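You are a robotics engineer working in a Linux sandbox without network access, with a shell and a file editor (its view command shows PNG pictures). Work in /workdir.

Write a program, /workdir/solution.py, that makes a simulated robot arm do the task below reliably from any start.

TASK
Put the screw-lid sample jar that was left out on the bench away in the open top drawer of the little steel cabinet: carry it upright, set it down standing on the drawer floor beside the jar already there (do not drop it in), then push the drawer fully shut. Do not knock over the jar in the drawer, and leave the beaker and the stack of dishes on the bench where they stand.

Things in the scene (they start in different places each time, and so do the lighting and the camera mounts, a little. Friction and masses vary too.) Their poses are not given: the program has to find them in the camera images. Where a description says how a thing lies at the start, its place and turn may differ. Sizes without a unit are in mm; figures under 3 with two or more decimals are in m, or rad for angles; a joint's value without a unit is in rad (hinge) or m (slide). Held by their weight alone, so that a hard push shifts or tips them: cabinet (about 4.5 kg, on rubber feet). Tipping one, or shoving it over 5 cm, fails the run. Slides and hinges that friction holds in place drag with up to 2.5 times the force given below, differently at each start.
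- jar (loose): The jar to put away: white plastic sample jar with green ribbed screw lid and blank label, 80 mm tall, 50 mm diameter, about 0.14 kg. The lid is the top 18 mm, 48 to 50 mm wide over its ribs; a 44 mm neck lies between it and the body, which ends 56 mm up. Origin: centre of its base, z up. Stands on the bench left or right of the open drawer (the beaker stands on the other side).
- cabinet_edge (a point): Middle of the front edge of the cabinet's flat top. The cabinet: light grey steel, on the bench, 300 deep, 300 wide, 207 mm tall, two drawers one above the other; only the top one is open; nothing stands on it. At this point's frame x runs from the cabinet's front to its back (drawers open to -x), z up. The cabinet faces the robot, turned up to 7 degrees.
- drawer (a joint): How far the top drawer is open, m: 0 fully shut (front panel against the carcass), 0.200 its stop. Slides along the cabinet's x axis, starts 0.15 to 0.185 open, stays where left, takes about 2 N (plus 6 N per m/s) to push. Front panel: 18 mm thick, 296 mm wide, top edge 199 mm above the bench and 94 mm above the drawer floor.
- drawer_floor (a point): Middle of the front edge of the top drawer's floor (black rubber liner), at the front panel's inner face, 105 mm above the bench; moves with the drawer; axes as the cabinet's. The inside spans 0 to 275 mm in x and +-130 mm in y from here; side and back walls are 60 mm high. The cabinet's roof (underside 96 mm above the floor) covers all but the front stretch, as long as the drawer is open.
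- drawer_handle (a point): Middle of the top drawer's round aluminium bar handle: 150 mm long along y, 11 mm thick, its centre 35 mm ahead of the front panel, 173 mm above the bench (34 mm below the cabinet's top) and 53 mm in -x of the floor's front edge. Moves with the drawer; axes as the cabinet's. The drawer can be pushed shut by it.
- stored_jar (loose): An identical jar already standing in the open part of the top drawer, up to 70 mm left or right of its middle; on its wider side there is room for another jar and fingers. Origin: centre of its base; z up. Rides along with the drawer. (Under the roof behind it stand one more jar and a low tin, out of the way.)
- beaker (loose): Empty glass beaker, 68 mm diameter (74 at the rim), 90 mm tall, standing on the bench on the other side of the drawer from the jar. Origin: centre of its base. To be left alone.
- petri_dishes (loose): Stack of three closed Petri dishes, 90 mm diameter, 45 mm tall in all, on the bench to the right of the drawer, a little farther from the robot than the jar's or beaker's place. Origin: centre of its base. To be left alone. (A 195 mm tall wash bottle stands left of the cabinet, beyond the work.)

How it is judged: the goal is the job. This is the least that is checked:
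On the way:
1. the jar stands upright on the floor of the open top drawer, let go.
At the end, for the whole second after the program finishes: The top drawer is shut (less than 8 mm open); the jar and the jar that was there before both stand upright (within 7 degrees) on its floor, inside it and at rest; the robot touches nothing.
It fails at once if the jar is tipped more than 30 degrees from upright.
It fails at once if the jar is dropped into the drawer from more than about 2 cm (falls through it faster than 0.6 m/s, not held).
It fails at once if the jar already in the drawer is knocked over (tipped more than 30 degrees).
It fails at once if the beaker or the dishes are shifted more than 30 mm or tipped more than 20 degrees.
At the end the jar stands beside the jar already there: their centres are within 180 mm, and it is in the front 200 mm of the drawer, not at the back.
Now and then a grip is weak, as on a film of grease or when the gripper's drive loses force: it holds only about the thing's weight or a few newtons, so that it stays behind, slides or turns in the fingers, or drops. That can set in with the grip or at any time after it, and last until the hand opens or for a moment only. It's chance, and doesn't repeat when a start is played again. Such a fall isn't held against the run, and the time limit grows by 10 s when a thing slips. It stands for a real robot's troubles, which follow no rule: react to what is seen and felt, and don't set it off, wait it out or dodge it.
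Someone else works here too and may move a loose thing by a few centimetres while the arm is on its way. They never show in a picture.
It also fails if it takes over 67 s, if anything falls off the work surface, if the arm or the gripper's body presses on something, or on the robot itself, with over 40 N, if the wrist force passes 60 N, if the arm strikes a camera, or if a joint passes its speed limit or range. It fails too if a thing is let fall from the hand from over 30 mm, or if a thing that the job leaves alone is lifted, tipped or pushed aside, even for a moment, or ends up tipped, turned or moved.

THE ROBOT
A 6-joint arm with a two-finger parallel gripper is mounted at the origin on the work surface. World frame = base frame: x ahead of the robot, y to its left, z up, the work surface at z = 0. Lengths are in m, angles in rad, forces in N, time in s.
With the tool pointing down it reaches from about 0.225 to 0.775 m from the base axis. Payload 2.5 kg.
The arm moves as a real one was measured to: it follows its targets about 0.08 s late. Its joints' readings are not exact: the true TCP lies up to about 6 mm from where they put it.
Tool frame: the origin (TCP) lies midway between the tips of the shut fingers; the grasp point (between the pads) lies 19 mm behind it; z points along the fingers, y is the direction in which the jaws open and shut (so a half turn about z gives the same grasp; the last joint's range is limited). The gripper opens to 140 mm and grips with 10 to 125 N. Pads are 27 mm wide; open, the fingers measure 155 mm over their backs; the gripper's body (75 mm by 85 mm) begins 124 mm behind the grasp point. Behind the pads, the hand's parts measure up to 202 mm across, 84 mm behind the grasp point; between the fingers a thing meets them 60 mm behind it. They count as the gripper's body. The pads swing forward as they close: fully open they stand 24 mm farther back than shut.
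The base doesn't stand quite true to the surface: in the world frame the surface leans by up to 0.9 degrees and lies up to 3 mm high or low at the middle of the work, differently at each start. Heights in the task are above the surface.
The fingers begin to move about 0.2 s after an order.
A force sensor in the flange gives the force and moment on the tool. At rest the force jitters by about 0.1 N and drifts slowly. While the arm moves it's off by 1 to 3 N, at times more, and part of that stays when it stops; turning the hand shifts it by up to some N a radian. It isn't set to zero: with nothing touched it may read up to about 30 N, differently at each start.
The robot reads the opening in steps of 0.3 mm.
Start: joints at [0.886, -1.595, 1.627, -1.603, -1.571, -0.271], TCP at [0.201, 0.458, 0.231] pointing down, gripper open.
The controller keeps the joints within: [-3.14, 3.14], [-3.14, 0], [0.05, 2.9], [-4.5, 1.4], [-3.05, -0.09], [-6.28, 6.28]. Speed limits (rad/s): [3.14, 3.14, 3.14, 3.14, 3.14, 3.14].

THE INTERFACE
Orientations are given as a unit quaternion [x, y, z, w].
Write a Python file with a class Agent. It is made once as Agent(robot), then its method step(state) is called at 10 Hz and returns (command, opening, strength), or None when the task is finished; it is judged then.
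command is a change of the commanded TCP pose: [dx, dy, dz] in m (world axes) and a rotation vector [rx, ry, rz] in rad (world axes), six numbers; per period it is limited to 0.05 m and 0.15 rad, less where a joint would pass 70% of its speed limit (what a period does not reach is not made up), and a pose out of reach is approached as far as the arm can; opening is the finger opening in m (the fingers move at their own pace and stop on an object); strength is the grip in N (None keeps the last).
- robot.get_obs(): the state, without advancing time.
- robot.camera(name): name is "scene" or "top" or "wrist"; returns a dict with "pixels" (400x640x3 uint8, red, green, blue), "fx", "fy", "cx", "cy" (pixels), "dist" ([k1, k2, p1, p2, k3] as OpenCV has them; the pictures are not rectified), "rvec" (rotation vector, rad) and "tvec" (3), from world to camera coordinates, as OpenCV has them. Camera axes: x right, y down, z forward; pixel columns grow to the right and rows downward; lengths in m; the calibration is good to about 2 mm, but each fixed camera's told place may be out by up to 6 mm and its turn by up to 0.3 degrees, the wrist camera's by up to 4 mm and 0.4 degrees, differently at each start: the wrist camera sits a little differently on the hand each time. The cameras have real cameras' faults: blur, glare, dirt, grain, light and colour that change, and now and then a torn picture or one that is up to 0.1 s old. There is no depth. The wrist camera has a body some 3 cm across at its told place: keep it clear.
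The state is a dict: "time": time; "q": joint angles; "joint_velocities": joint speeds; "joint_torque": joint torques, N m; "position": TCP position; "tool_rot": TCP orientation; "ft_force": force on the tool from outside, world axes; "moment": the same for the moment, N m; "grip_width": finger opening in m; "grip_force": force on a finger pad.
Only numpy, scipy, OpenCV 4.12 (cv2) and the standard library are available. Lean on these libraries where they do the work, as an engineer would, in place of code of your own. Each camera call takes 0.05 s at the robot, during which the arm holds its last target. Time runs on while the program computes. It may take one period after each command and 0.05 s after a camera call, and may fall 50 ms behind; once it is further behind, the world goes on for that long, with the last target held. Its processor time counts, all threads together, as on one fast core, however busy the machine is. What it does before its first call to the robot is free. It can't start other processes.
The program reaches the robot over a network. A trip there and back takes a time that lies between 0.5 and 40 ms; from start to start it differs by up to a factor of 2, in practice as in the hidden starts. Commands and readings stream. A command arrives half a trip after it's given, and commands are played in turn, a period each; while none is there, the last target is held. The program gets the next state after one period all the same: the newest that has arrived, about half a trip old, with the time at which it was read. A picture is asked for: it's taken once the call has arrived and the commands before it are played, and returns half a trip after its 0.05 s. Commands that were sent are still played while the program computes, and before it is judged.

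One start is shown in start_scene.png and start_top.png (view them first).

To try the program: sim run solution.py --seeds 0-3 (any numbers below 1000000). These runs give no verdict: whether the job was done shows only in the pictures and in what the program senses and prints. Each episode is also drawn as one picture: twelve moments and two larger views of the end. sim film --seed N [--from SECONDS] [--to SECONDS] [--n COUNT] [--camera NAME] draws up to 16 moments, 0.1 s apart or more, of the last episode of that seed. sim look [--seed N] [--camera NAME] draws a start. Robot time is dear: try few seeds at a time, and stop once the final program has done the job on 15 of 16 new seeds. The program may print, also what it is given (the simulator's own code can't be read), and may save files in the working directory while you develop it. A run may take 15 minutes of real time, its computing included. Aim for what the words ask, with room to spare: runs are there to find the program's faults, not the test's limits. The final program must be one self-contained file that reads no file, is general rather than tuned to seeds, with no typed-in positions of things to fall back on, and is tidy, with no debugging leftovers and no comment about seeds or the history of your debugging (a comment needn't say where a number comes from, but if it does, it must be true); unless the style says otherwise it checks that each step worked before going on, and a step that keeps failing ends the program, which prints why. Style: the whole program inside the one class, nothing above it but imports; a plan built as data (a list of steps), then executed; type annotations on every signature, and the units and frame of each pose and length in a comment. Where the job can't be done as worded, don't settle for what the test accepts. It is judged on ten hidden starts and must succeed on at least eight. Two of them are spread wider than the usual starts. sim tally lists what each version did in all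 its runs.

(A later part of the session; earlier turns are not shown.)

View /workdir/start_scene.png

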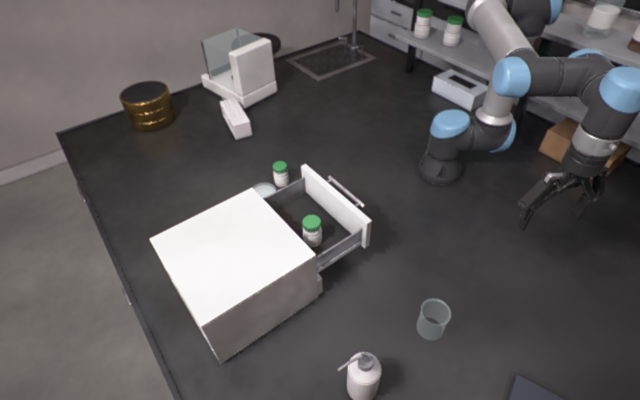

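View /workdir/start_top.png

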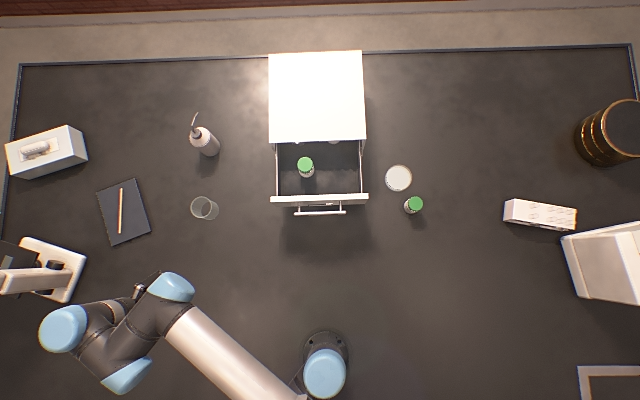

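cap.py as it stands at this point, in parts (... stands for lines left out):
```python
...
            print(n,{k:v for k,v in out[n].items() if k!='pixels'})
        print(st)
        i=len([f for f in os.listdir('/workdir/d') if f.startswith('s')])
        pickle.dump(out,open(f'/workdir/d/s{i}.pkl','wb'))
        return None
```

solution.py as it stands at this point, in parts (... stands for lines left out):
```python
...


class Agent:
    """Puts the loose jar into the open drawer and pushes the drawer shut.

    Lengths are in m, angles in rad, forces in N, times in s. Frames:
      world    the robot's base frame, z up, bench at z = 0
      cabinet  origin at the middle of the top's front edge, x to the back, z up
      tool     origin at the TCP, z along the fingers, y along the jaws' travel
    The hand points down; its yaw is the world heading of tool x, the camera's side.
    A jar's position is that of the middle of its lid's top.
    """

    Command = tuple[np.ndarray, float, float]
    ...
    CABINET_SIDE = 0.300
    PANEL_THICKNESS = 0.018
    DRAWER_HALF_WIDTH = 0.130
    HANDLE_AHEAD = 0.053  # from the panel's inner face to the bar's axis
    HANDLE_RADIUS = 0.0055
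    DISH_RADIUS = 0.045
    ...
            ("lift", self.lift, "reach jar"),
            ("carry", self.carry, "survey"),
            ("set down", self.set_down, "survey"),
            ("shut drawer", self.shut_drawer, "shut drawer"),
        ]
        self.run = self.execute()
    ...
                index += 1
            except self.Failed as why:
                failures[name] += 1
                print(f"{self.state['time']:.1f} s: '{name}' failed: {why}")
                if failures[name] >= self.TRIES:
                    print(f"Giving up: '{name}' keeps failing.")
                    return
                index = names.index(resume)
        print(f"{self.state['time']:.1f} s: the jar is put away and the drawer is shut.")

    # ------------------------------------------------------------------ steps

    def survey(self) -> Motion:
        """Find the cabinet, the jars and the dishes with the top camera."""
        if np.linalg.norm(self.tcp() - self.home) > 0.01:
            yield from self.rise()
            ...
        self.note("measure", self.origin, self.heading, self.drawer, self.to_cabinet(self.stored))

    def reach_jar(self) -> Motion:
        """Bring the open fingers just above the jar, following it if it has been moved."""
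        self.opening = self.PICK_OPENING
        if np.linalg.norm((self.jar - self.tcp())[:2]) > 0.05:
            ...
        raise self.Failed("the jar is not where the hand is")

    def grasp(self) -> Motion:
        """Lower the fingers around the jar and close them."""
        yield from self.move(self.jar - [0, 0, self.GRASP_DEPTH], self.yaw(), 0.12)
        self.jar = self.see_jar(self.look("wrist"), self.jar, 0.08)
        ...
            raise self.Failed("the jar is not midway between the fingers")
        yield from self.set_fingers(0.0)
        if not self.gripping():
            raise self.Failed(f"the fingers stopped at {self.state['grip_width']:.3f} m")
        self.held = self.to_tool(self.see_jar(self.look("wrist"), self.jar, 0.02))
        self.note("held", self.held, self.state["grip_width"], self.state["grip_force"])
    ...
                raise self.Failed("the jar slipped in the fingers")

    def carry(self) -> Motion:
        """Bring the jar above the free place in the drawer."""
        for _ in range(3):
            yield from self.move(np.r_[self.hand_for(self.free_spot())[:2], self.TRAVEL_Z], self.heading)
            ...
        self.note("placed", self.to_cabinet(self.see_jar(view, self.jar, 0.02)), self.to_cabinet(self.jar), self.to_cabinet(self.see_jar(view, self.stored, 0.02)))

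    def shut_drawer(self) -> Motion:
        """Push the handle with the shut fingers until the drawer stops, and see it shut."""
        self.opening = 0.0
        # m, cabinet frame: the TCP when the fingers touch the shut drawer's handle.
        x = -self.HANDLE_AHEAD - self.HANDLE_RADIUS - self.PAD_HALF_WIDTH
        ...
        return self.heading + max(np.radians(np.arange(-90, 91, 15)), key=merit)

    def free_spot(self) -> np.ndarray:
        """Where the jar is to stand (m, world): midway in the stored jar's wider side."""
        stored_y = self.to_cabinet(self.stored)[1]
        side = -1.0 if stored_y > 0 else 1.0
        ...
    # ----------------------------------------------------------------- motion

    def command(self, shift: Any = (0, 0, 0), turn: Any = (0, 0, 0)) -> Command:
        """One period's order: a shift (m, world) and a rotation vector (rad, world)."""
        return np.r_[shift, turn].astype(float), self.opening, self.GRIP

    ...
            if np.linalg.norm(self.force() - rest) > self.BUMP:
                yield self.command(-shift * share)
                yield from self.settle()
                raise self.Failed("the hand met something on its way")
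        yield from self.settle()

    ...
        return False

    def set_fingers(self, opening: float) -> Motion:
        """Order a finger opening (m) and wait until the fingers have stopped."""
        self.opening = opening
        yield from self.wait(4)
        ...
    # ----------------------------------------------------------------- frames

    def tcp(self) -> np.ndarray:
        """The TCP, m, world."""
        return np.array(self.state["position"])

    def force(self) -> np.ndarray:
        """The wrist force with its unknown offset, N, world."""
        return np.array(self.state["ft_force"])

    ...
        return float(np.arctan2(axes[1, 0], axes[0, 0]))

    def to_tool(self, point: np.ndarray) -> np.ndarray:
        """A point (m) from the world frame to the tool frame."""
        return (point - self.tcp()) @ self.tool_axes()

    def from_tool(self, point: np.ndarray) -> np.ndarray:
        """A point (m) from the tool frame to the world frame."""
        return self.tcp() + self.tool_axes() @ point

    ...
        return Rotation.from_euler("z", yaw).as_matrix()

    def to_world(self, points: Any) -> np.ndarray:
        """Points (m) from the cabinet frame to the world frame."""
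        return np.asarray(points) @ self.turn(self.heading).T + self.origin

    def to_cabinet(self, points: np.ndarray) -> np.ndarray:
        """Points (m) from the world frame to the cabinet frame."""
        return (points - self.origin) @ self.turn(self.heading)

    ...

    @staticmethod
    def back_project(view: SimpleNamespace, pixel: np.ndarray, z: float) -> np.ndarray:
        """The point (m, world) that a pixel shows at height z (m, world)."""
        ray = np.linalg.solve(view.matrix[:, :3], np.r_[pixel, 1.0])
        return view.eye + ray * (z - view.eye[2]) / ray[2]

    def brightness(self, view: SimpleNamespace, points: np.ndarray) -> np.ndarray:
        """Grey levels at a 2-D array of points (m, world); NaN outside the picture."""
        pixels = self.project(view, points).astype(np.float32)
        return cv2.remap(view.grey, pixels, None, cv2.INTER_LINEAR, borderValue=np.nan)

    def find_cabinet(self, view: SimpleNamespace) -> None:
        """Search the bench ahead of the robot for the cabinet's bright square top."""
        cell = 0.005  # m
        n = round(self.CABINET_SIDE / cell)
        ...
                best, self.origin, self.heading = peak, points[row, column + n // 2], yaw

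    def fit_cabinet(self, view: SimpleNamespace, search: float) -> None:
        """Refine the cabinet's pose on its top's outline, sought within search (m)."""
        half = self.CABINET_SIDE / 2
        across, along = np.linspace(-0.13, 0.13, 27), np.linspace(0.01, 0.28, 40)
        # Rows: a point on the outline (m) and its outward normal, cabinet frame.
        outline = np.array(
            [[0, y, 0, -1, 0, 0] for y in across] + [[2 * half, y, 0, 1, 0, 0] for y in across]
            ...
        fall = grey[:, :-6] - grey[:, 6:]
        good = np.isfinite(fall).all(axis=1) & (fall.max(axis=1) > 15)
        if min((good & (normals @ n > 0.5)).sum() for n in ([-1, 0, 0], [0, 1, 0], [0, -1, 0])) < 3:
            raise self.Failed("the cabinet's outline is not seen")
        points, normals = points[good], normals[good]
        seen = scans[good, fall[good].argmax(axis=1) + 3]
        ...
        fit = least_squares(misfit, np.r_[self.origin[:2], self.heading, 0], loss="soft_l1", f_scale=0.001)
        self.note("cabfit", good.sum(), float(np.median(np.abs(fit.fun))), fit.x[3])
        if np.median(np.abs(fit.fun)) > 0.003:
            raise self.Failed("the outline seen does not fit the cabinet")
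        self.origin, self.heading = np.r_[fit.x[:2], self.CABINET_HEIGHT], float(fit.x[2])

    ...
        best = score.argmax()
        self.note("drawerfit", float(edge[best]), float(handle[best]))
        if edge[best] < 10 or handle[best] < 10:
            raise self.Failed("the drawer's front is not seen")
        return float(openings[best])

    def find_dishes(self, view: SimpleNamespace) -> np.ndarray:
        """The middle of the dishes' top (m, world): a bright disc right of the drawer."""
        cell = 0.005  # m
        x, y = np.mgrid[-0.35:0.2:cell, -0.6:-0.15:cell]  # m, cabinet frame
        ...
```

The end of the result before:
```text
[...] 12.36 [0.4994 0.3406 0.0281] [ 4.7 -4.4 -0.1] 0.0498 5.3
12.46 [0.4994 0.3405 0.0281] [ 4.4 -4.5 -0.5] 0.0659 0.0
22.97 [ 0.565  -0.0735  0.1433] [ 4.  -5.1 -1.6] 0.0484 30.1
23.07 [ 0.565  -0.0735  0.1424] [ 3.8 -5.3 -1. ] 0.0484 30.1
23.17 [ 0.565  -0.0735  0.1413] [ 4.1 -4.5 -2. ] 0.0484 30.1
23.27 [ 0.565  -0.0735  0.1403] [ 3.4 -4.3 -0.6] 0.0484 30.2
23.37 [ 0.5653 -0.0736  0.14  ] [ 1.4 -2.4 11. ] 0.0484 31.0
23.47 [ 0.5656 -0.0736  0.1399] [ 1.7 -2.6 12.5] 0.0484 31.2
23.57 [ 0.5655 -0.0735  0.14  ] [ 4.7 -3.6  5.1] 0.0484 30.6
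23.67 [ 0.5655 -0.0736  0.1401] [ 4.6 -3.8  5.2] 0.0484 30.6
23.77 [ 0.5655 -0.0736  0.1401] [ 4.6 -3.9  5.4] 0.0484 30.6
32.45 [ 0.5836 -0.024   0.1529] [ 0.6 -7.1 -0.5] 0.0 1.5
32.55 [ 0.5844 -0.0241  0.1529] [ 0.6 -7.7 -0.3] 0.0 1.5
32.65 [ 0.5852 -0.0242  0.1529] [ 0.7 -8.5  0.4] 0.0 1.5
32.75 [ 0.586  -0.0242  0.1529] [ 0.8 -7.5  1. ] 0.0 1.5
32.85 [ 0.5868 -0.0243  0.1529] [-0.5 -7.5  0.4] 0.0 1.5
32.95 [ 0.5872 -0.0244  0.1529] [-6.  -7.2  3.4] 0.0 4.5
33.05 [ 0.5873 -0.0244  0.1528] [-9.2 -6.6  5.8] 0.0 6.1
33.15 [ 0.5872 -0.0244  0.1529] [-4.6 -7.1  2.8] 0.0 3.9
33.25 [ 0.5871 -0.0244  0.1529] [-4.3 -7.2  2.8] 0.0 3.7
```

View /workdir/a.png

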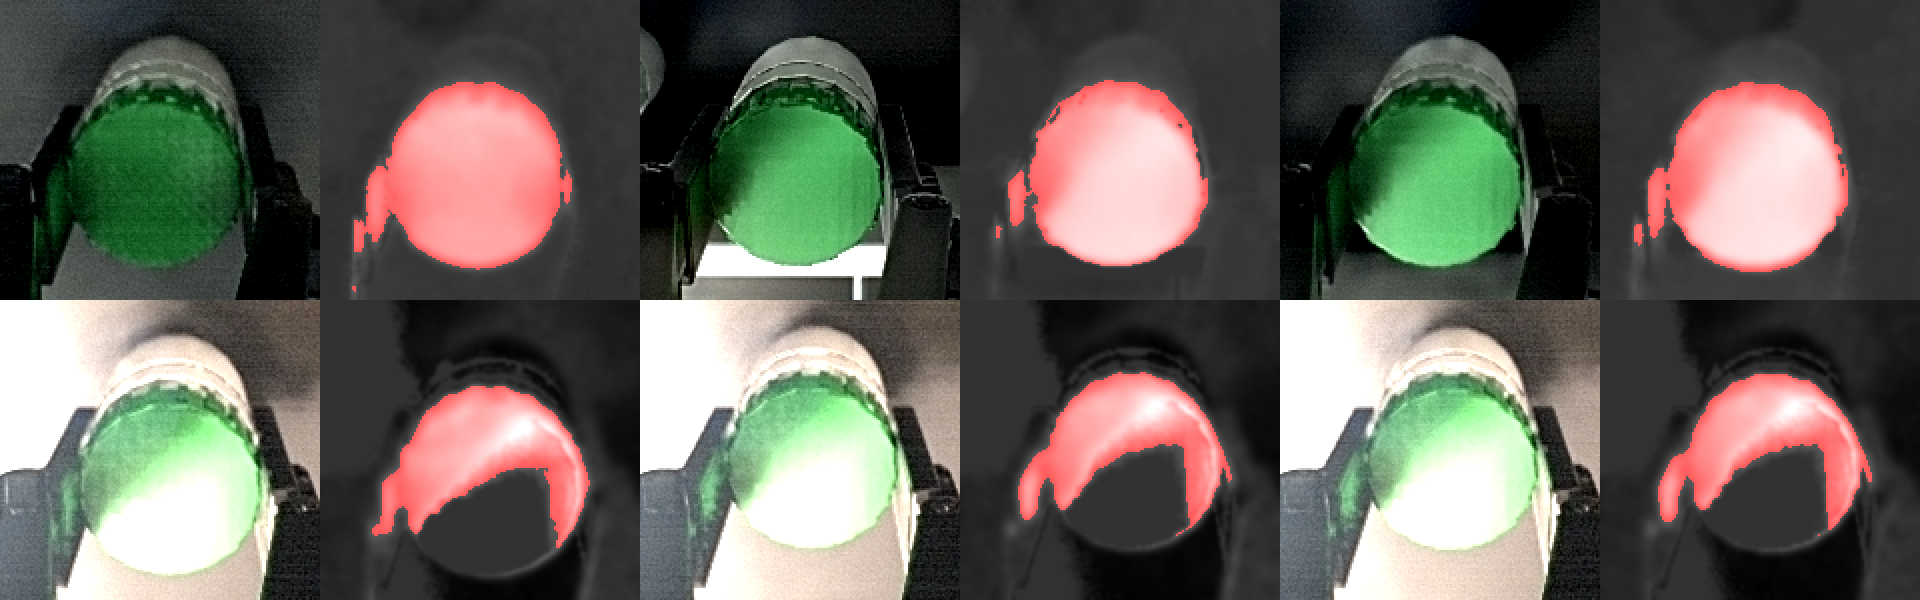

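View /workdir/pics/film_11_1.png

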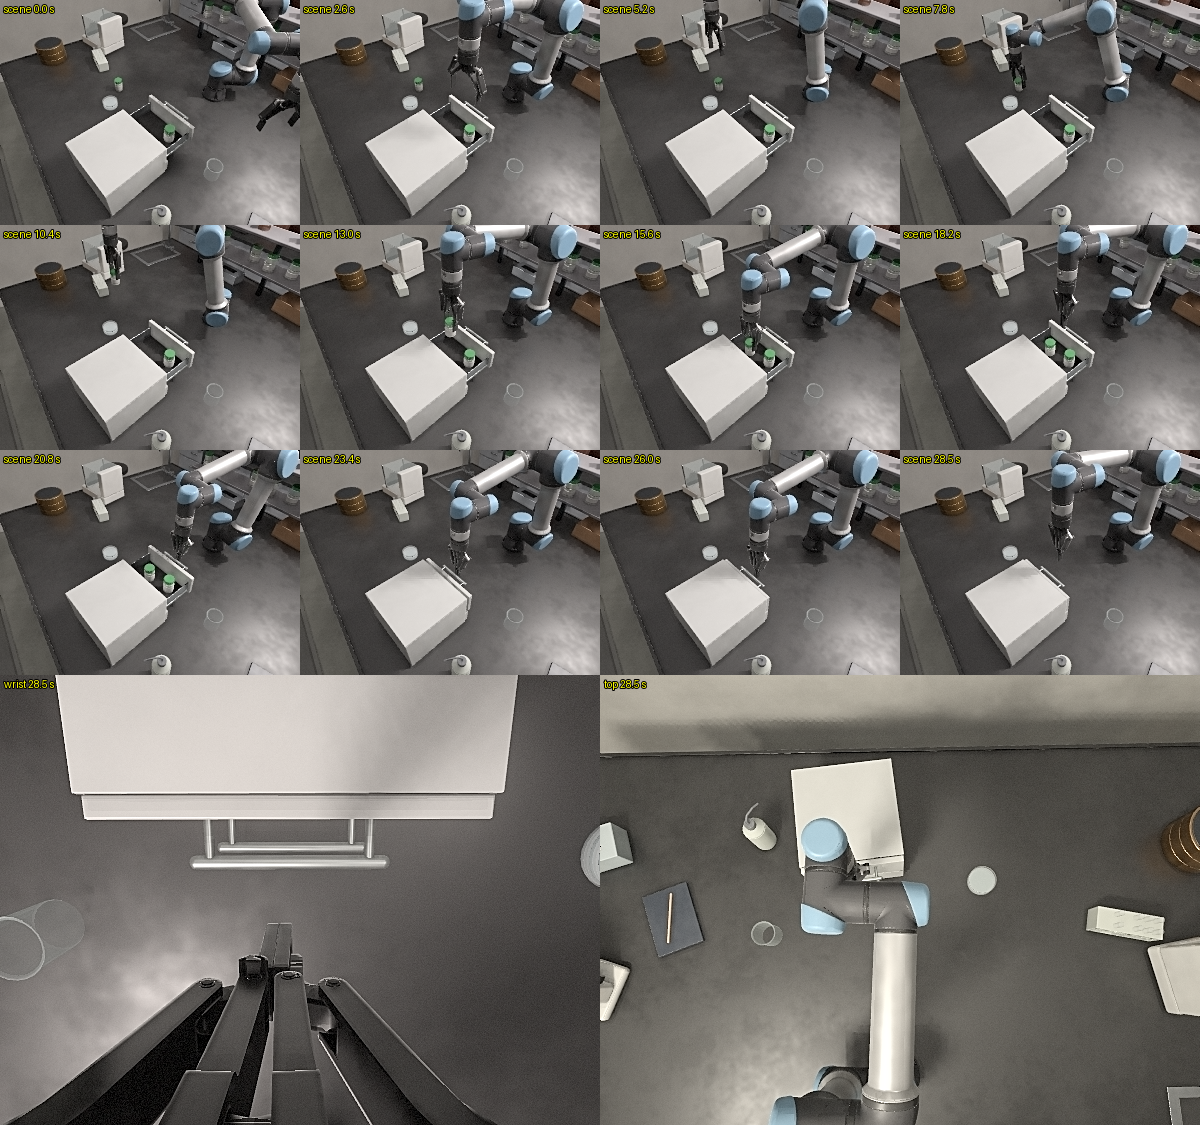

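```bash
cd /workdir; cat > solution.py <<'E'
from types import SimpleNamespace
from typing import Any, Callable, Generator, Optional

import cv2
import numpy as np
from scipy.optimize import least_squares
from scipy.spatial.transform import Rotation


class Agent:
    """Puts the loose jar into the open drawer and pushes the drawer shut.

    Lengths are in m, angles in rad, forces in N, times in s. Frames:
      world    the robot's base frame, z up, the bench near z = 0
      cabinet  origin at the middle of the top's front edge, x to the back, z up
      tool     origin at the TCP, z along the fingers, y along the jaws' travel
    The hand points down; its yaw is the world heading of tool x, the camera's side.
    A jar's position is that of the middle of its lid's top.
    """

    Command = tuple[np.ndarray, float, float]
    Motion = Generator[Command, None, Any]

    class Failed(Exception):
        """A step did not work; the plan goes on from step `resume`, or else repeats it."""

        def __init__(self, why: str, resume: Optional[str] = None) -> None:
            super().__init__(why)
            self.resume = resume

    PERIOD = 0.1  # s
    TRIES = 4  # failures of one step that end the program

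    # Sizes, m.
    JAR_RADIUS = 0.025
    LID_HEIGHT = 0.018
    DISH_RADIUS = 0.045
    CABINET_HEIGHT = 0.207
    CABINET_SIDE = 0.300
    PANEL_THICKNESS = 0.018
    DRAWER_HALF_WIDTH = 0.130
    HANDLE_REACH = 0.0585  # from the panel's inner face to the bar's front
    HANDLE_HALF_LENGTH = 0.075
    PAD_HALF_WIDTH = 0.0135

    # Heights, m, cabinet frame.
    PANEL_Z = -0.008  # the front panel's top edge
    HANDLE_Z = -0.034
    DRAWER_JAR_Z = -0.022  # a jar standing in the drawer
    BENCH_JAR_Z = -0.127  # a jar standing on the bench
    DISH_Z = -0.162  # the top of the dishes

    # How the hand works.
    TRAVEL_Z = 0.280  # m, world: TCP height at which a held jar clears everything
    GRASP_DEPTH = 0.042  # m, TCP below the lid's top, so that the pads span lid and body
    WIDE_OPENING = 0.140  # m
    PICK_OPENING = 0.100  # m
    RELEASE_OPENING = 0.064  # m
    GRIP = 30.0  # N
    SLIP = 0.004  # m, slide along the fingers that counts as a slip
    BUMP = 20.0  # N, change of wrist force that stops a move

    def __init__(self, robot: Any) -> None:
        self.robot = robot
        self.state: dict = robot.get_obs()
        self.home = self.tcp()  # m, world: here the arm hides no work from the top camera
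        self.opening = self.WIDE_OPENING  # m, the ordered finger opening
        self.origin = np.zeros(3)  # m, world: the cabinet frame's origin
        self.heading = 0.0  # rad, world: the cabinet frame's yaw
        self.drawer = 0.0  # m, how far the drawer is open
        self.jar = np.zeros(3)  # m, world: the jar to put away, where it last stood
        self.stored = np.zeros(3)  # m, world: the jar already in the drawer
        self.dishes = np.zeros(3)  # m, world: the middle of the stack's top
        self.held: Optional[np.ndarray] = None  # m, tool: the jar, while in the fingers
        self.plan: list[tuple[str, Callable[[], Agent.Motion]]] = [
            ("survey", self.survey),
            ("measure cabinet", self.measure_cabinet),
            ("reach jar", self.reach_jar),
            ("grasp", self.grasp),
            ("lift", self.lift),
            ("carry", self.carry),
            ("set down", self.set_down),
            ("check jars", self.check_jars),
            ("shut drawer", self.shut_drawer),
        ]
        self.failures = {name: 0 for name, _ in self.plan}
        self.run = self.execute()

    def step(self, state: dict) -> Optional[Command]:
        self.state = state
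        return next(self.run, None)

    def execute(self) -> Motion:
        """Run the plan in order; a step may return the name of the one to follow it."""
        names = [name for name, _ in self.plan]
        index = 0
        while index < len(self.plan):
            name, action = self.plan[index]
            try:
                following = yield from action()
                index = names.index(following) if following else index + 1
            except self.Failed as failure:
                self.failures[name] += 1
                print(f"{self.state['time']:.1f} s: '{name}' failed: {failure}")
                if self.failures[name] >= self.TRIES:
                    print(f"Giving up: '{name}' keeps failing.")
                    return
                index = names.index(failure.resume or name)
        print(f"{self.state['time']:.1f} s: the jar is put away and the drawer is shut.")

    # ------------------------------------------------------------------ steps

    def survey(self) -> Motion:
        """Find the cabinet, the jars and the dishes with the top camera."""
        if np.linalg.norm((self.tcp() - self.home)[:2]) > 0.01:
            yield from self.rise()
            yield from self.move(np.r_[self.home[:2], self.TRAVEL_Z], self.yaw())
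        yield from self.wait(1)
        view = self.look("top", 3)
        self.find_cabinet(view)
        self.fit_cabinet(view, search=0.012, z_doubt=0.0001)
        self.drawer = self.read_drawer(view)
        self.dishes = self.find_dishes(view)
        inside = [jar for jar in self.find_jars(view, view.green, self.DRAWER_JAR_Z, 0.6)
                  if self.in_drawer(jar)]
        for jar in inside:
            view.green[self.disc(view, jar, 0.04)] = False
        outside = [jar for jar in self.find_jars(view, view.green, self.BENCH_JAR_Z, 0.6)
                   if 0.225 < np.hypot(*jar[:2]) < 0.775]
        jars = inside + sorted(outside, key=lambda jar: np.linalg.norm(jar - self.origin))
        if not inside or len(jars) < 2:
            raise self.Failed(f"upright jars seen: {len(inside)} in the drawer, {len(outside)} on the bench")
        self.stored, self.jar = jars[:2]
        self.note("survey", self.origin, self.heading, self.drawer, self.to_cabinet(self.stored), self.to_cabinet(self.jar), self.to_cabinet(self.dishes))

    def measure_cabinet(self) -> Motion:
        """Measure the cabinet again from close by, with the wrist camera."""
        self.opening = self.WIDE_OPENING
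        # m, cabinet frame: each new try looks from another place, since glare moves with the eye.
        y = (0.0, 0.05, -0.05)[self.failures["measure cabinet"] % 3]
        yield from self.move(self.to_world([-0.10, y, 0.11]), self.heading)
        stored, jar = self.to_cabinet(self.stored), self.to_cabinet(self.jar)
        self.fit_cabinet(self.look("wrist", 3), search=0.025, z_doubt=0.004)
        self.stored, self.jar = self.to_world(stored), self.to_world(jar)
        self.note("measure", self.origin, self.heading)
        return "check jars" if self.in_drawer(self.jar) else None

    def reach_jar(self) -> Motion:
        """Bring the open fingers just above the jar, following it if it has been moved."""
        self.opening = self.PICK_OPENING
        if np.linalg.norm((self.jar - self.tcp())[:2]) > 0.05:
            yield from self.rise()
            yield from self.move(np.r_[self.jar[:2], self.TRAVEL_Z], self.grasp_yaw())
        else:
            yield from self.rise(self.jar[2] + 0.025)
        for _ in range(5):
            self.jar = self.see_jar(self.jar, 0.08, "survey")
            above = self.jar + [0, 0, 0.025]
            self.note("jar", self.jar, self.grasp_yaw() - self.heading)
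            if np.linalg.norm(above - self.tcp()) < 0.006:
                return
            yield from self.move(above, self.grasp_yaw())
        raise self.Failed("the hand does not come to rest above the jar")

    def grasp(self) -> Motion:
        """Lower the fingers around the jar and close them."""
        try:
            yield from self.move(self.jar - [0, 0, self.GRASP_DEPTH], self.yaw(), 0.12)
            self.jar = self.see_jar(self.jar, 0.008)
            self.note("jar", self.to_tool(self.jar))
            yield from self.set_fingers(0.0)
            if not self.gripping():
                raise self.Failed(f"the fingers stopped at {self.state['grip_width']:.3f} m")
            self.held = self.to_tool(self.see_jar(self.jar, 0.012))
            self.note("held", self.held, self.state["grip_width"], self.state["grip_force"])
        except self.Failed as failure:
            yield from self.release(self.PICK_OPENING)
            raise self.Failed(str(failure), "reach jar") from failure

    def lift(self) -> Motion:
        """Raise the jar, a little at first; if the grip fails, put it back for a new one."""
        for z in (self.tcp()[2] + 0.012, self.TRAVEL_Z):
            if z < self.tcp()[2] - self.SLIP:
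                continue
            yield from self.move(np.r_[self.tcp()[:2], z], self.yaw(), until=self.grip_is_weak)
            if abs(self.track_slide()) > self.SLIP or self.grip_is_weak():
                yield from self.lower(self.jar)
                yield from self.release(self.PICK_OPENING)
                raise self.Failed("the grip did not hold", "reach jar")

    def carry(self) -> Motion:
        """Bring the jar above the free place in the drawer."""
        yield from self.rise()
        for _ in range(3):
            yield from self.move(np.r_[self.hand_for(self.free_spot())[:2], self.TRAVEL_Z], self.heading)
            self.stored = self.see_jar(self.stored, 0.06, hide=self.from_tool(self.held))
            self.note("stored", self.to_cabinet(self.stored))
            if np.linalg.norm((self.hand_for(self.free_spot()) - self.tcp())[:2]) < 0.004:
                return
        raise self.Failed("the hand does not come to rest above the free place")

    def set_down(self) -> Motion:
        """Stand the jar on the drawer's floor and let go."""
        self.jar = self.free_spot()
        yield from self.lower(self.jar)
        yield from self.release(self.RELEASE_OPENING)

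    def check_jars(self) -> Motion:
        """See from above that both jars stand in the drawer."""
        yield from self.rise()
        self.jar = self.see_jar(self.jar, 0.025, "survey")
        self.stored = self.see_jar(self.stored, 0.025, "survey")
        self.note("placed", self.to_cabinet(self.jar), self.to_cabinet(self.stored))

    def shut_drawer(self) -> Motion:
        """Push the handle with the shut fingers until the drawer stops, and see it shut."""
        self.opening = 0.0
        # m, cabinet frame: the TCP when the fingers touch the shut drawer's handle.
        x, z = -self.HANDLE_REACH - self.PAD_HALF_WIDTH, self.HANDLE_Z - 0.02
        start = x - self.drawer - 0.02
        yield from self.move(self.to_world([start, 0, 0.04]), self.heading)
        yield from self.move(self.to_world([start, 0, z]), self.heading, 0.2)
        yield from self.move(self.to_world([x - 0.010, 0, z]), self.heading, 0.08)
        stopped = yield from self.probe(self.turn(self.heading)[:, 0], 0.025, 0.005, 6.0)
        self.note("push", stopped, self.to_cabinet(self.tcp())[0] - x)
        yield from self.move(self.to_world([x - 0.02, 0, z]), self.heading)
        yield from self.move(self.to_world([x - 0.01, 0, 0.06]), self.heading)
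        self.drawer = self.read_drawer(self.look("wrist", 3))
        self.note("drawer", self.drawer)
        if not stopped or self.drawer > 0.005:
            raise self.Failed(f"stop felt: {stopped}; the drawer looks {self.drawer:.3f} m open")

    def note(self, *a: Any) -> None:
        print(f"{self.state['time']:.1f}", *[np.round(x, 4) if isinstance(x, (np.ndarray, float)) else x for x in a])

    # ------------------------------------------------------- handling the jar

    def grasp_yaw(self) -> float:
        """The yaw (rad, world) nearest the cabinet's that keeps the hand clear at the jar."""
        jar, dishes = self.to_cabinet(self.jar)[:2], self.to_cabinet(self.dishes)[:2]
        half, bar = self.CABINET_SIDE / 2, self.HANDLE_HALF_LENGTH
        # Footprints of cabinet and handle as lowest and highest corner, m, cabinet frame.
        boxes = [([-self.drawer - self.PANEL_THICKNESS, -half], [2 * half, half]),
                 ([-self.drawer - self.HANDLE_REACH, -bar], [0, bar])]

        def merit(angle: float) -> float:
            """The least gap (m) around the fingers' links and tips, less a cost for turning."""
            jaws = np.linspace(-1, 1, 11)[:, None] * [-np.sin(angle), np.cos(angle)]
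            links, tips = jar + 0.085 * jaws, jar + self.PICK_OPENING / 2 * jaws
            gaps = [np.linalg.norm(links - links.clip(*box), axis=1).min() - 0.02 for box in boxes]
            gaps.append(np.linalg.norm(tips - dishes, axis=1).min() - self.DISH_RADIUS - 0.015)
            return min(*gaps, 0.035) - 0.005 * abs(angle)

        return self.heading + max(np.radians(np.arange(-90, 91, 15)), key=merit)

    def in_drawer(self, jar: np.ndarray) -> bool:
        """Whether a jar (m, world) is in the open part of the drawer."""
        x, y, z = self.to_cabinet(jar)
        return -self.drawer < x < 0.02 and abs(y) < self.DRAWER_HALF_WIDTH and z > self.HANDLE_Z

    def free_spot(self) -> np.ndarray:
        """Where the jar is to stand (m, world): midway in the stored jar's wider side."""
        stored_y = self.to_cabinet(self.stored)[1]
        side = -1.0 if stored_y > 0 else 1.0
        if abs(stored_y) < 0.005:  # either side will do: keep to the one the hand is on
            side = np.copysign(1.0, self.to_cabinet(self.tcp())[1])
        midway = (stored_y + side * (self.JAR_RADIUS + self.DRAWER_HALF_WIDTH)) / 2
        return self.to_world([-self.drawer + 0.065, midway, self.DRAWER_JAR_Z])

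    def hand_for(self, place: np.ndarray) -> np.ndarray:
        """The TCP (m, world) that puts the held jar at a place (m, world) over the drawer."""
        return place - Rotation.from_euler("xz", [np.pi, self.heading]).apply(self.held)

    def gripping(self) -> bool:
        return abs(self.state["grip_width"] - 2 * self.JAR_RADIUS) < 0.008

    def grip_is_weak(self) -> bool:
        return self.state["grip_force"] < self.GRIP / 2

    def check_hold(self) -> None:
        if self.held is not None and not self.gripping():
            self.held = None
            raise self.Failed("the jar fell from the fingers", "survey")

    def track_slide(self) -> float:
        """How far (m) the held jar has slid toward the fingertips; `held` follows it down."""
        eye = self.to_tool(self.camera_eye)
        ray = self.to_tool(self.see_jar(self.from_tool(self.held), 0.018)) - eye
        slide = eye[2] + ray[2] * (self.held[0] - eye[0]) / ray[0] - self.held[2]
        if slide > self.SLIP / 2:
            self.held[2] += slide
        self.note("slide", slide, self.state["grip_width"], self.state["grip_force"])
        return slide

    def lower(self, place: np.ndarray) -> Motion:
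        """Lower the held jar until it stands; place (m, world) is where it should then be."""
        def gap() -> float:
            return self.from_tool(self.held)[2] - place[2]

        self.track_slide()
        for height in (0.045, 0.010):  # m, left below the jar
            if gap() > height + 0.002:
                yield from self.move(self.tcp() - [0, 0, gap() - height], self.yaw(), 0.18)
                self.track_slide()
        felt = yield from self.probe(np.array([0.0, 0.0, -1.0]), max(gap(), 0) + 0.012, 0.008, 3.0)
        self.note("down", felt, gap())
        # In a weak grip the jar meets the ground unfelt and is pushed up between the fingers.
        if not felt and self.track_slide() > -self.SLIP:
            raise self.Failed("the jar meets no ground")

    def release(self, opening: float) -> Motion:
        """Let go by opening the fingers to the given width (m)."""
        self.held = None
        yield from self.set_fingers(opening)

    # ----------------------------------------------------------------- motion

    def command(self, shift: Any = (0, 0, 0), turn: Any = (0, 0, 0)) -> Command:
        """One period's order: a shift (m, world) and a rotation vector (rad, world)."""
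        return np.r_[shift, turn].astype(float), self.opening, self.GRIP

    def wait(self, periods: int) -> Motion:
        for _ in range(periods):
            yield self.command()

    def settle(self) -> Motion:
        """Wait until the arm is at rest, and check that a held jar is still there."""
        yield from self.wait(2)
        for _ in range(8):
            if np.abs(self.state["joint_velocities"]).max() < 0.01:
                break
            yield self.command()
        self.check_hold()

    def move(self, goal: np.ndarray, yaw: float, speed: float = 0.35,
             until: Optional[Callable[[], bool]] = None) -> Motion:
        """Go straight to a TCP position (m, world) and yaw (rad, world) at up to speed (m/s).

        Stops early on a bump, on losing a held jar, or once `until` holds.
        """
        shift = goal - self.tcp()
        aim = Rotation.from_euler("xz", [np.pi, yaw])
        turn = (aim * Rotation.from_quat(self.state["tool_rot"]).inv()).as_rotvec()
        length = np.linalg.norm(shift)
        duration = max(np.pi / 2 * length / speed, 2.2 * np.sqrt(length), 1.4 * np.linalg.norm(turn), 0.2)
        phase = np.linspace(0, np.pi, int(np.ceil(duration / self.PERIOD)) + 1)
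        rest = self.force()
        for share in np.diff(-np.cos(phase)) / 2:
            if (self.held is not None and not self.gripping()) or (until and until()):
                break
            yield self.command(shift * share, turn * share)
            if np.linalg.norm(self.force() - rest) > self.BUMP:
                yield self.command(-2 * shift * share)
                yield from self.settle()
                raise self.Failed("the hand met something on its way")
        yield from self.settle()

    def rise(self, z: float = TRAVEL_Z) -> Motion:
        """Go straight up to a TCP height (m, world), unless already there."""
        if self.tcp()[2] < z - 0.005:
            yield from self.move(np.r_[self.tcp()[:2], z], self.yaw())

    def probe(self, way: np.ndarray, reach: float, speed: float, limit: float) -> Motion:
        """Creep (m/s) along a unit vector (world) for reach (m); True once limit (N) resists."""
        stride = way * speed * self.PERIOD
        rest, felt = self.force(), False
        for _ in range(round(reach / (speed * self.PERIOD))):
            yield self.command(stride)
            self.check_hold()
            if (rest - self.force()) @ way > limit:
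                felt = True
                yield self.command(-1.5 * stride)
                break
        yield from self.settle()
        return felt

    def set_fingers(self, opening: float) -> Motion:
        """Order a finger opening (m) and wait until the fingers have stopped."""
        self.opening = opening
        yield from self.wait(4)
        for _ in range(20):
            before = self.state["grip_width"]
            yield self.command()
            if abs(self.state["grip_width"] - before) < 0.0005:
                return

    # ----------------------------------------------------------------- frames

    def tcp(self) -> np.ndarray:
        """The TCP, m, world."""
        return np.array(self.state["position"])

    def force(self) -> np.ndarray:
        """The wrist force with its unknown offset, N, world."""
        return np.array(self.state["ft_force"])

    def tool_axes(self) -> np.ndarray:
        """The rotation matrix from the tool frame to the world frame."""
        return Rotation.from_quat(self.state["tool_rot"]).as_matrix()

    def yaw(self) -> float:
        """The hand's yaw, rad, world."""
        axes = self.tool_axes()
        return float(np.arctan2(axes[1, 0], axes[0, 0]))

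    def to_tool(self, point: np.ndarray) -> np.ndarray:
        """A point (m) from the world frame to the tool frame."""
        return (point - self.tcp()) @ self.tool_axes()

    def from_tool(self, point: np.ndarray) -> np.ndarray:
        """A point (m) from the tool frame to the world frame."""
        return self.tcp() + self.tool_axes() @ point

    @staticmethod
    def turn(yaw: float) -> np.ndarray:
        """The rotation matrix of a yaw (rad) about z."""
        return Rotation.from_euler("z", yaw).as_matrix()

    def to_world(self, points: Any) -> np.ndarray:
        """Points (m) from the cabinet frame to the world frame."""
        return np.asarray(points) @ self.turn(self.heading).T + self.origin

    def to_cabinet(self, points: np.ndarray) -> np.ndarray:
        """Points (m) from the world frame to the cabinet frame."""
        return (points - self.origin) @ self.turn(self.heading)

    # ----------------------------------------------------------------- vision

    def look(self, camera: str, frames: int = 1) -> SimpleNamespace:
        """An undistorted view: grey levels, green mask, projection matrix, eye (m, world)."""
        shots = [self.robot.camera(camera) for _ in range(frames)]
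        shot = shots[-1]
        lens = np.array([[shot["fx"], 0, shot["cx"]], [0, shot["fy"], shot["cy"]], [0, 0, 1]])
        pixels = np.median([s["pixels"] for s in shots], axis=0) if frames > 1 else shot["pixels"]
        pixels = cv2.undistort(pixels.astype(np.float32), lens, np.asarray(shot["dist"]))
        red, green, blue = cv2.split(cv2.GaussianBlur(pixels, (0, 0), 0.8))
        axes = Rotation.from_rotvec(shot["rvec"]).as_matrix()
        self.camera_eye = -axes.T @ shot["tvec"]
        return SimpleNamespace(
            grey=(red + green + blue) / 3,
            green=green - np.maximum(red, blue) > 20,
            matrix=lens @ np.c_[axes, shot["tvec"]],
            eye=-axes.T @ shot["tvec"],
        )

    @staticmethod
    def project(view: SimpleNamespace, points: np.ndarray) -> np.ndarray:
        """The pixels of points (m, world)."""
        rays = points @ view.matrix[:, :3].T + view.matrix[:, 3]
        return rays[..., :2] / rays[..., 2:]

    @staticmethod
    def back_project(view: SimpleNamespace, pixel: np.ndarray, z: float) -> np.ndarray:
        """The point (m, world) that a pixel shows at height z (m, world)."""
        ray = np.linalg.solve(view.matrix[:, :3], np.r_[pixel, 1.0])
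        return view.eye + ray * (z - view.eye[2]) / ray[2]

    def brightness(self, view: SimpleNamespace, points: np.ndarray) -> np.ndarray:
        """Grey levels at a 2-D array of points (m, world); NaN outside the picture."""
        pixels = self.project(view, points).astype(np.float32)
        return cv2.remap(view.grey, pixels, None, cv2.INTER_LINEAR, borderValue=np.nan)

    def find_cabinet(self, view: SimpleNamespace) -> None:
        """Search the bench ahead of the robot for the cabinet's bright square top."""
        cell = 0.005  # m
        n = round(self.CABINET_SIDE / cell)
        x, y = np.mgrid[0.25:1.2:cell, -0.6:0.6:cell]  # m, world turned by the yaw tried
        grid = np.dstack([x, y, np.full_like(x, self.CABINET_HEIGHT)])
        best = -np.inf
        for yaw in np.radians(np.arange(-16, 17, 2)):
            points = grid @ self.turn(yaw).T
            plan = np.nan_to_num(self.brightness(view, points))
            along_x, along_y = np.clip(np.gradient(plan), -20, 20)
            ends = cv2.blur(along_x, (n, 1), anchor=(0, 0))
            sides = cv2.blur(along_y, (1, n), anchor=(0, 0))
            score = (ends[:-n, :-n] - ends[n:, :-n] + sides[:-n, :-n] - sides[:-n, n:]
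                     + 0.2 * cv2.blur(plan, (n, n), anchor=(0, 0))[:-n, :-n])
            _, peak, _, (column, row) = cv2.minMaxLoc(score)
            if peak > best:
                best, self.origin, self.heading = peak, points[row, column + n // 2], yaw

    def fit_cabinet(self, view: SimpleNamespace, search: float, z_doubt: float) -> None:
        """Refine the cabinet's pose on its top's outline, sought within search (m).

        z_doubt (m) is how far the top's height may be from its nominal one.
        """
        half = self.CABINET_SIDE / 2
        across, along = np.linspace(-0.13, 0.13, 27), np.linspace(0.01, 0.28, 55)
        # Rows: a point on the outline (m) and its outward normal, cabinet frame.
        outline = np.array(
            [[0, y, 0, -1, 0, 0] for y in across] + [[2 * half, y, 0, 1, 0, 0] for y in across]
            + [[x, side * half, 0, 0, side, 0] for x in along for side in (-1, 1)])
        points, normals = outline[:, :3], outline[:, 3:]
        offsets = np.arange(-search, search, 0.0005)
        scans = self.to_world(points[:, None] + normals[:, None] * offsets[:, None])
        grey = self.brightness(view, scans)
        fall = grey[:, :-6] - grey[:, 6:]
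        good = np.isfinite(fall).all(axis=1) & (fall.max(axis=1) > 15)
        points, normals = points[good], normals[good]
        if (normals[:, 0] < 0).sum() < 10 or (normals[:, 1] != 0).sum() < 6:
            raise self.Failed("the cabinet's outline is not seen")
        rays = scans[good, fall[good].argmax(axis=1) + 3] - view.eye

        def misfit(pose: np.ndarray) -> np.ndarray:
            """Gaps (m) to the outline at a pose: origin (m) and yaw (rad), world."""
            seen = view.eye + rays * (pose[2] - view.eye[2]) / rays[:, 2:]
            gaps = (((seen - pose[:3]) @ self.turn(pose[3]) - points) * normals).sum(axis=1)
            return np.r_[gaps, 0.002 * (pose[2] - self.CABINET_HEIGHT) / z_doubt]

        fit = least_squares(misfit, np.r_[self.origin, self.heading], loss="soft_l1", f_scale=0.001)
        self.note("cabfit", good.sum(), float(np.median(np.abs(fit.fun))))
        if np.median(np.abs(fit.fun)) > 0.004:
            raise self.Failed("the outline seen does not fit the cabinet")
        self.origin, self.heading = fit.x[:3], float(fit.x[3])

    def read_drawer(self, view: SimpleNamespace) -> float:
        """How far the drawer is open (m), from the top of its panel beside the handle."""
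        openings = np.arange(-0.008, 0.21, 0.0005)
        beside = np.linspace(0.085, 0.12, 8)
        x, y = np.meshgrid(-openings, np.r_[-beside, beside], indexing="ij")  # m, cabinet frame

        def strip(ahead: float) -> np.ndarray:
            """Grey levels this far (m) ahead of the panel's inner face, for each opening."""
            return self.brightness(view, self.to_world(np.dstack([x - ahead, y, np.full_like(x, self.PANEL_Z)])))

        # Of the panel's two top edges, the one farther from the camera stands out against the dark.
        thick, step = self.PANEL_THICKNESS, 0.002
        inner, outer = strip(step) - strip(-step), strip(thick - step) - strip(thick + step)
        edge = np.where(self.to_cabinet(view.eye)[0] < x - thick / 2, inner, outer)
        contrast = np.nan_to_num(edge).mean(axis=1)
        self.note("drawerfit", float(contrast.max()))
        if contrast.max() < 15:
            raise self.Failed("the drawer's front is not seen")
        return float(openings[contrast.argmax()])

    def find_dishes(self, view: SimpleNamespace) -> np.ndarray:
        """The middle of the dishes' top (m, world): a bright disc right of the drawer."""
        cell = 0.005  # m
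        x, y = np.mgrid[-0.35:0.2:cell, -0.65:-0.18:cell]  # m, cabinet frame
        points = self.to_world(np.dstack([x, y, np.full_like(x, self.DISH_Z)]))
        disc = (np.hypot(*np.mgrid[-12:13, -12:13]) * cell < self.DISH_RADIUS).astype(np.float32)
        plan = np.nan_to_num(self.brightness(view, points))
        _, _, _, (column, row) = cv2.minMaxLoc(cv2.filter2D(plan, -1, disc - disc.mean()))
        return points[row, column]

    @staticmethod
    def compass() -> np.ndarray:
        """Unit vectors all round a plane."""
        angles = np.linspace(0, 2 * np.pi, 36, endpoint=False)
        return np.c_[np.cos(angles), np.sin(angles)]

    def lid_points(self, radius: float) -> np.ndarray:
        """The two rims of a lid of this radius (m), as offsets (m, world) from its top."""
        rim = np.pad(self.compass() * radius, ((0, 0), (0, 1)))
        return np.r_[rim, rim - [0, 0, self.LID_HEIGHT]]

    def disc(self, view: SimpleNamespace, top: np.ndarray, radius: float) -> np.ndarray:
        """The mask of the pixels that a lid of this radius (m) at top (m, world) covers."""
        hull = cv2.convexHull(self.project(view, top + self.lid_points(radius)).round().astype(np.int32))
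        return cv2.fillConvexPoly(np.zeros(view.green.shape, np.uint8), hull, 1) > 0

    def fit_lid(self, view: SimpleNamespace, contour: np.ndarray, z: float) -> tuple[np.ndarray, float, float]:
        """Fit an upright lid with its top at height z (m, world) to a green patch's contour.

        Returns the top (m, world), the size as a share of the true one, and the share of
        the lid's outline that the contour follows. Glare can bleach the lid's top and the
        pads mirror its green, so the fit starts from the ribbed side and ignores strays.
        """
        ways, lid = self.compass(), self.lid_points(self.JAR_RADIUS)
        reaches = contour @ ways.T

        def beyond(guess: np.ndarray) -> np.ndarray:
            """Pixels by which each contour point passes the lid's outline in each direction."""
            points = lid * [guess[2], guess[2], 1] + [guess[0], guess[1], z]
            return reaches - (self.project(view, points) @ ways.T).max(axis=0)

        start = self.back_project(view, (contour.min(axis=0) + contour.max(axis=0)) / 2, z)
        side = self.project(view, start - [0, 0, self.LID_HEIGHT]) - self.project(view, start)
        near = ways @ side > 0.3 * np.linalg.norm(side)
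        first = least_squares(lambda xy: beyond(np.r_[xy, 1.0]).max(axis=0)[near], start[:2], ftol=1e-2)
        fit = least_squares(lambda guess: beyond(guess).max(axis=1), np.r_[first.x, 1.0],
                            loss="cauchy", x_scale=[0.001, 0.001, 0.04], ftol=1e-3)
        on_outline = beyond(fit.x)[np.abs(fit.fun) < 1.5]
        sectors = np.unique(on_outline.argmax(axis=1) // 2)
        return np.r_[fit.x[:2], z], float(fit.x[2]), 2 * len(sectors) / len(ways)

    def find_jars(self, view: SimpleNamespace, mask: np.ndarray, z: float, cover: float) -> list[np.ndarray]:
        """Upright jars (m, world) at height z (m, cabinet frame) among a mask's green patches.

        cover is the share of a lid's outline that has to be seen.
        """
        mask = cv2.morphologyEx(mask.astype(np.uint8), cv2.MORPH_CLOSE, np.ones((5, 5), np.uint8))
        contours, _ = cv2.findContours(mask, cv2.RETR_EXTERNAL, cv2.CHAIN_APPROX_NONE)
        jars = []
        for contour in sorted(contours, key=len, reverse=True)[:6]:
            if len(contour) > 25:
                top, size, seen = self.fit_lid(view, contour[:, 0].astype(float), self.origin[2] + z)
                self.note("    lid", size, seen)
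                if 0.75 < size < 1.25 and seen >= cover:
                    jars.append(top)
        return jars

    def see_jar(self, expected: np.ndarray, within: float, resume: Optional[str] = None,
                hide: Optional[np.ndarray] = None) -> np.ndarray:
        """The jar (m, world) that the wrist camera sees within (m) of expected (m, world).

        hide (m, world) is another jar, to be ignored; resume is passed on if none is seen.
        """
        for _ in range(3):
            view = self.look("wrist")
            mask = view.green & self.disc(view, expected, self.JAR_RADIUS + within + 0.003)
            if hide is not None:
                mask &= ~self.disc(view, hide, self.JAR_RADIUS + 0.005)
            for jar in self.find_jars(view, mask, self.to_cabinet(expected)[2], 0.3):
                if np.linalg.norm(jar - expected) < within:
                    return jar
        raise self.Failed("no upright lid is seen where a jar should be", resume)
E
cat > off.py <<'E'
import pickle,numpy as np,time,cv2,sys
from solution import Agent
class Rob:
    def get_obs(s): return s.st
    def camera(s,n): return s.c[n]
r=Rob()
for i in range(8):
    d=pickle.load(open(f'd/s{i}.pkl','rb')); r.st=d['st']; r.c=d; a=Agent(r); t=time.process_time()
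    list(a.survey()); print('cpu',time.process_time()-t)
for run in (1,2):
  for e in pickle.load(open(f'd/r{run}.pkl','rb')):
    if e[0]=='st': st=e[1]
    if e[0]=='cam' and e[1]=='wrist' and 0.045<st['grip_width']<0.055:
        r.st=st; r.c={'wrist':e[2]}; a=Agent(r); a.note=lambda *x: print(np.round(x[1:],3),end=' ')
        t=time.process_time(); a.held=np.array([0,0,-.042]); p=a.to_tool(a.see_jar(a.from_tool(a.held),.018)); print(run,round(st['time'],1),p.round(4),end=' '); t=time.process_time()-t; a.track_slide(); print(round(t,3))
E
OMP_NUM_THREADS=1 python3 off.py
```

```text
0.0 cabfit 164 0.0009
0.0 drawerfit 100.768
0.0     lid 0.911 1.0
0.0     lid 0.8125 1.0
0.0     lid 0.8976 1.0
0.0 survey [ 0.6594 -0.0321  0.207 ] -0.1214 0.1785 [-0.1153  0.0497 -0.022 ] [-0.1968  0.3554 -0.127 ] [-0.115 -0.65  -0.162]
cpu 0.10896082000000001
0.0 cabfit 164 0.0013
0.0 drawerfit 105.709
0.0     lid 0.8468 1.0
0.0     lid 0.9059 1.0
0.0     lid 0.9333 1.0
0.0 survey [0.7023 0.0106 0.207 ] 0.0202 0.1555 [-0.069  -0.0276 -0.022 ] [-0.1954  0.312  -0.127 ] [-0.095 -0.36  -0.162]
cpu 0.08651864199999992
0.0 cabfit 164 0.0006
0.0 drawerfit 112.983
0.0     lid 0.946 1.0
0.0     lid 0.8654 1.0
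0.0     lid 0.9543 1.0
0.0 survey [0.6236 0.1192 0.207 ] 0.106 0.1575 [-0.0958  0.0687 -0.022 ] [-0.1978 -0.4939 -0.127 ] [-0.07  -0.395 -0.162]
cpu 0.09464201400000005
0.0 cabfit 164 0.001
0.0 drawerfit 119.7467
0.0     lid 0.9296 1.0
0.0     lid 0.822 1.0
0.0     lid 15.6928 0.0556
0.0     lid 0.9049 1.0
0.0     lid 2.1944 0.2778
0.0 survey [0.6808 0.04   0.207 ] -0.098 0.172 [-0.0815 -0.0472 -0.022 ] [-0.167  -0.3516 -0.127 ] [-0.02  -0.345 -0.162]
cpu 0.09988086800000007
0.0 cabfit 164 0.0007
0.0 drawerfit 124.4474
0.0     lid 0.9249 1.0
0.0     lid 0.8201 1.0
0.0     lid 0.9044 1.0
0.0 survey [ 0.6744 -0.032   0.207 ] -0.0276 0.183 [-0.0967  0.0302 -0.022 ] [-0.1576  0.3569 -0.127 ] [-0.025 -0.25  -0.162]
cpu 0.09138558299999999
0.0 cabfit 164 0.0006
0.0 drawerfit 121.8364
0.0     lid 0.8246 1.0
0.0     lid 0.8812 1.0
0.0     lid 14.8008 0.0556
0.0     lid 0.9089 1.0
0.0     lid 14.4114 0.0556
0.0 survey [ 0.6692 -0.0632  0.207 ] -0.105 0.168 [-0.0982  0.0405 -0.022 ] [-0.1675 -0.3794 -0.127 ] [-0.15  -0.65  -0.162]
cpu 0.10069114699999993
0.0 cabfit 164 0.0011
0.0 drawerfit 87.6536
0.0     lid 0.8826 1.0
0.0     lid 0.7808 1.0
0.0     lid 0.8608 1.0
0.0 survey [0.6859 0.108  0.207 ] -0.0589 0.1505 [-0.026   0.0326 -0.022 ] [-0.2849  0.1725 -0.127 ] [-0.095 -0.395 -0.162]
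cpu 0.08712401200000008
0.0 cabfit 164 0.0021
0.0 drawerfit 116.714
0.0     lid 0.9084 1.0
0.0     lid 0.8353 1.0
0.0     lid 0.9223 1.0
0.0 survey [0.6929 0.1307 0.2072] -0.0623 0.162 [-0.0714 -0.0687 -0.022 ] [-0.3005  0.1929 -0.127 ] [-0.06  -0.425 -0.162]
cpu 0.08434681099999985
[0.974 1.   ] 1 8.4 [ 0.     -0.0033 -0.042 ] [0.974 1.   ] [ 0.     0.048 30.69 ] 0.026
[0.971 1.   ] 1 8.9 [ 0.     -0.0032 -0.042 ] [0.971 1.   ] [ 0.     0.048 30.256] 0.03
[0.989 1.   ] 1 10.3 [-0.0005 -0.0034 -0.042 ] [0.989 1.   ] [-1.0000e-03  4.8000e-02  3.0265e+01] 0.024
[0.965 1.   ] 1 12.8 [ 0.0001 -0.003  -0.042 ] [0.965 1.   ] [ 0.     0.048 30.255] 0.026
[0.99  0.944] 1 14.0 [-0.0007 -0.0031 -0.042 ] [0.99  0.944] [-1.0000e-03  4.8000e-02  3.0248e+01] 0.024
[0.978 0.944] 1 14.7 [-0.0002 -0.003  -0.042 ] [0.978 0.944] [-1.000e-03  4.800e-02  3.025e+01] 0.025
[1.011 0.722] 2 8.3 [-0.0022  0.0008 -0.042 ] [1.011 0.722] [-5.0000e-03  4.8000e-02  3.0482e+01] 0.043
[0.926 0.667] 2 8.9 [ 0.0039  0.0014 -0.042 ] [0.926 0.667] [0.009 0.049 5.225] 0.026
[0.924 0.778] 2 9.4 [ 0.0037  0.0016 -0.042 ] [0.924 0.778] [0.009 0.049 5.334] 0.031
[1.012 0.722] 2 15.9 [-0.0026  0.0007 -0.042 ] [1.012 0.722] [-6.0000e-03  4.8000e-02  3.0467e+01] 0.033
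[1.011 0.722] 2 16.5 [-0.0025  0.0008 -0.042 ] [1.011 0.722] [-5.0000e-03  4.8000e-02  3.0097e+01] 0.022
[0.996 0.778] 2 17.9 [-0.0023  0.0012 -0.042 ] [0.996 0.778] [-5.0000e-03  4.8000e-02  3.0107e+01] 0.023
[1.001 0.778] [0.655 0.278] 2 20.0 [-0.0017  0.001  -0.042 ] [1.001 0.778] [0.655 0.278] [-4.0000e-03  4.8000e-02  3.0087e+01] 0.029
[1.012 0.944] 2 21.2 [-0.0023  0.001  -0.042 ] [1.012 0.944] [-5.0000e-03  4.8000e-02  3.0081e+01] 0.025
[1.016 0.944] 2 21.9 [-0.0026  0.0008 -0.042 ] [1.016 0.944] [-6.0000e-03  4.8000e-02  3.0086e+01] 0.026
```

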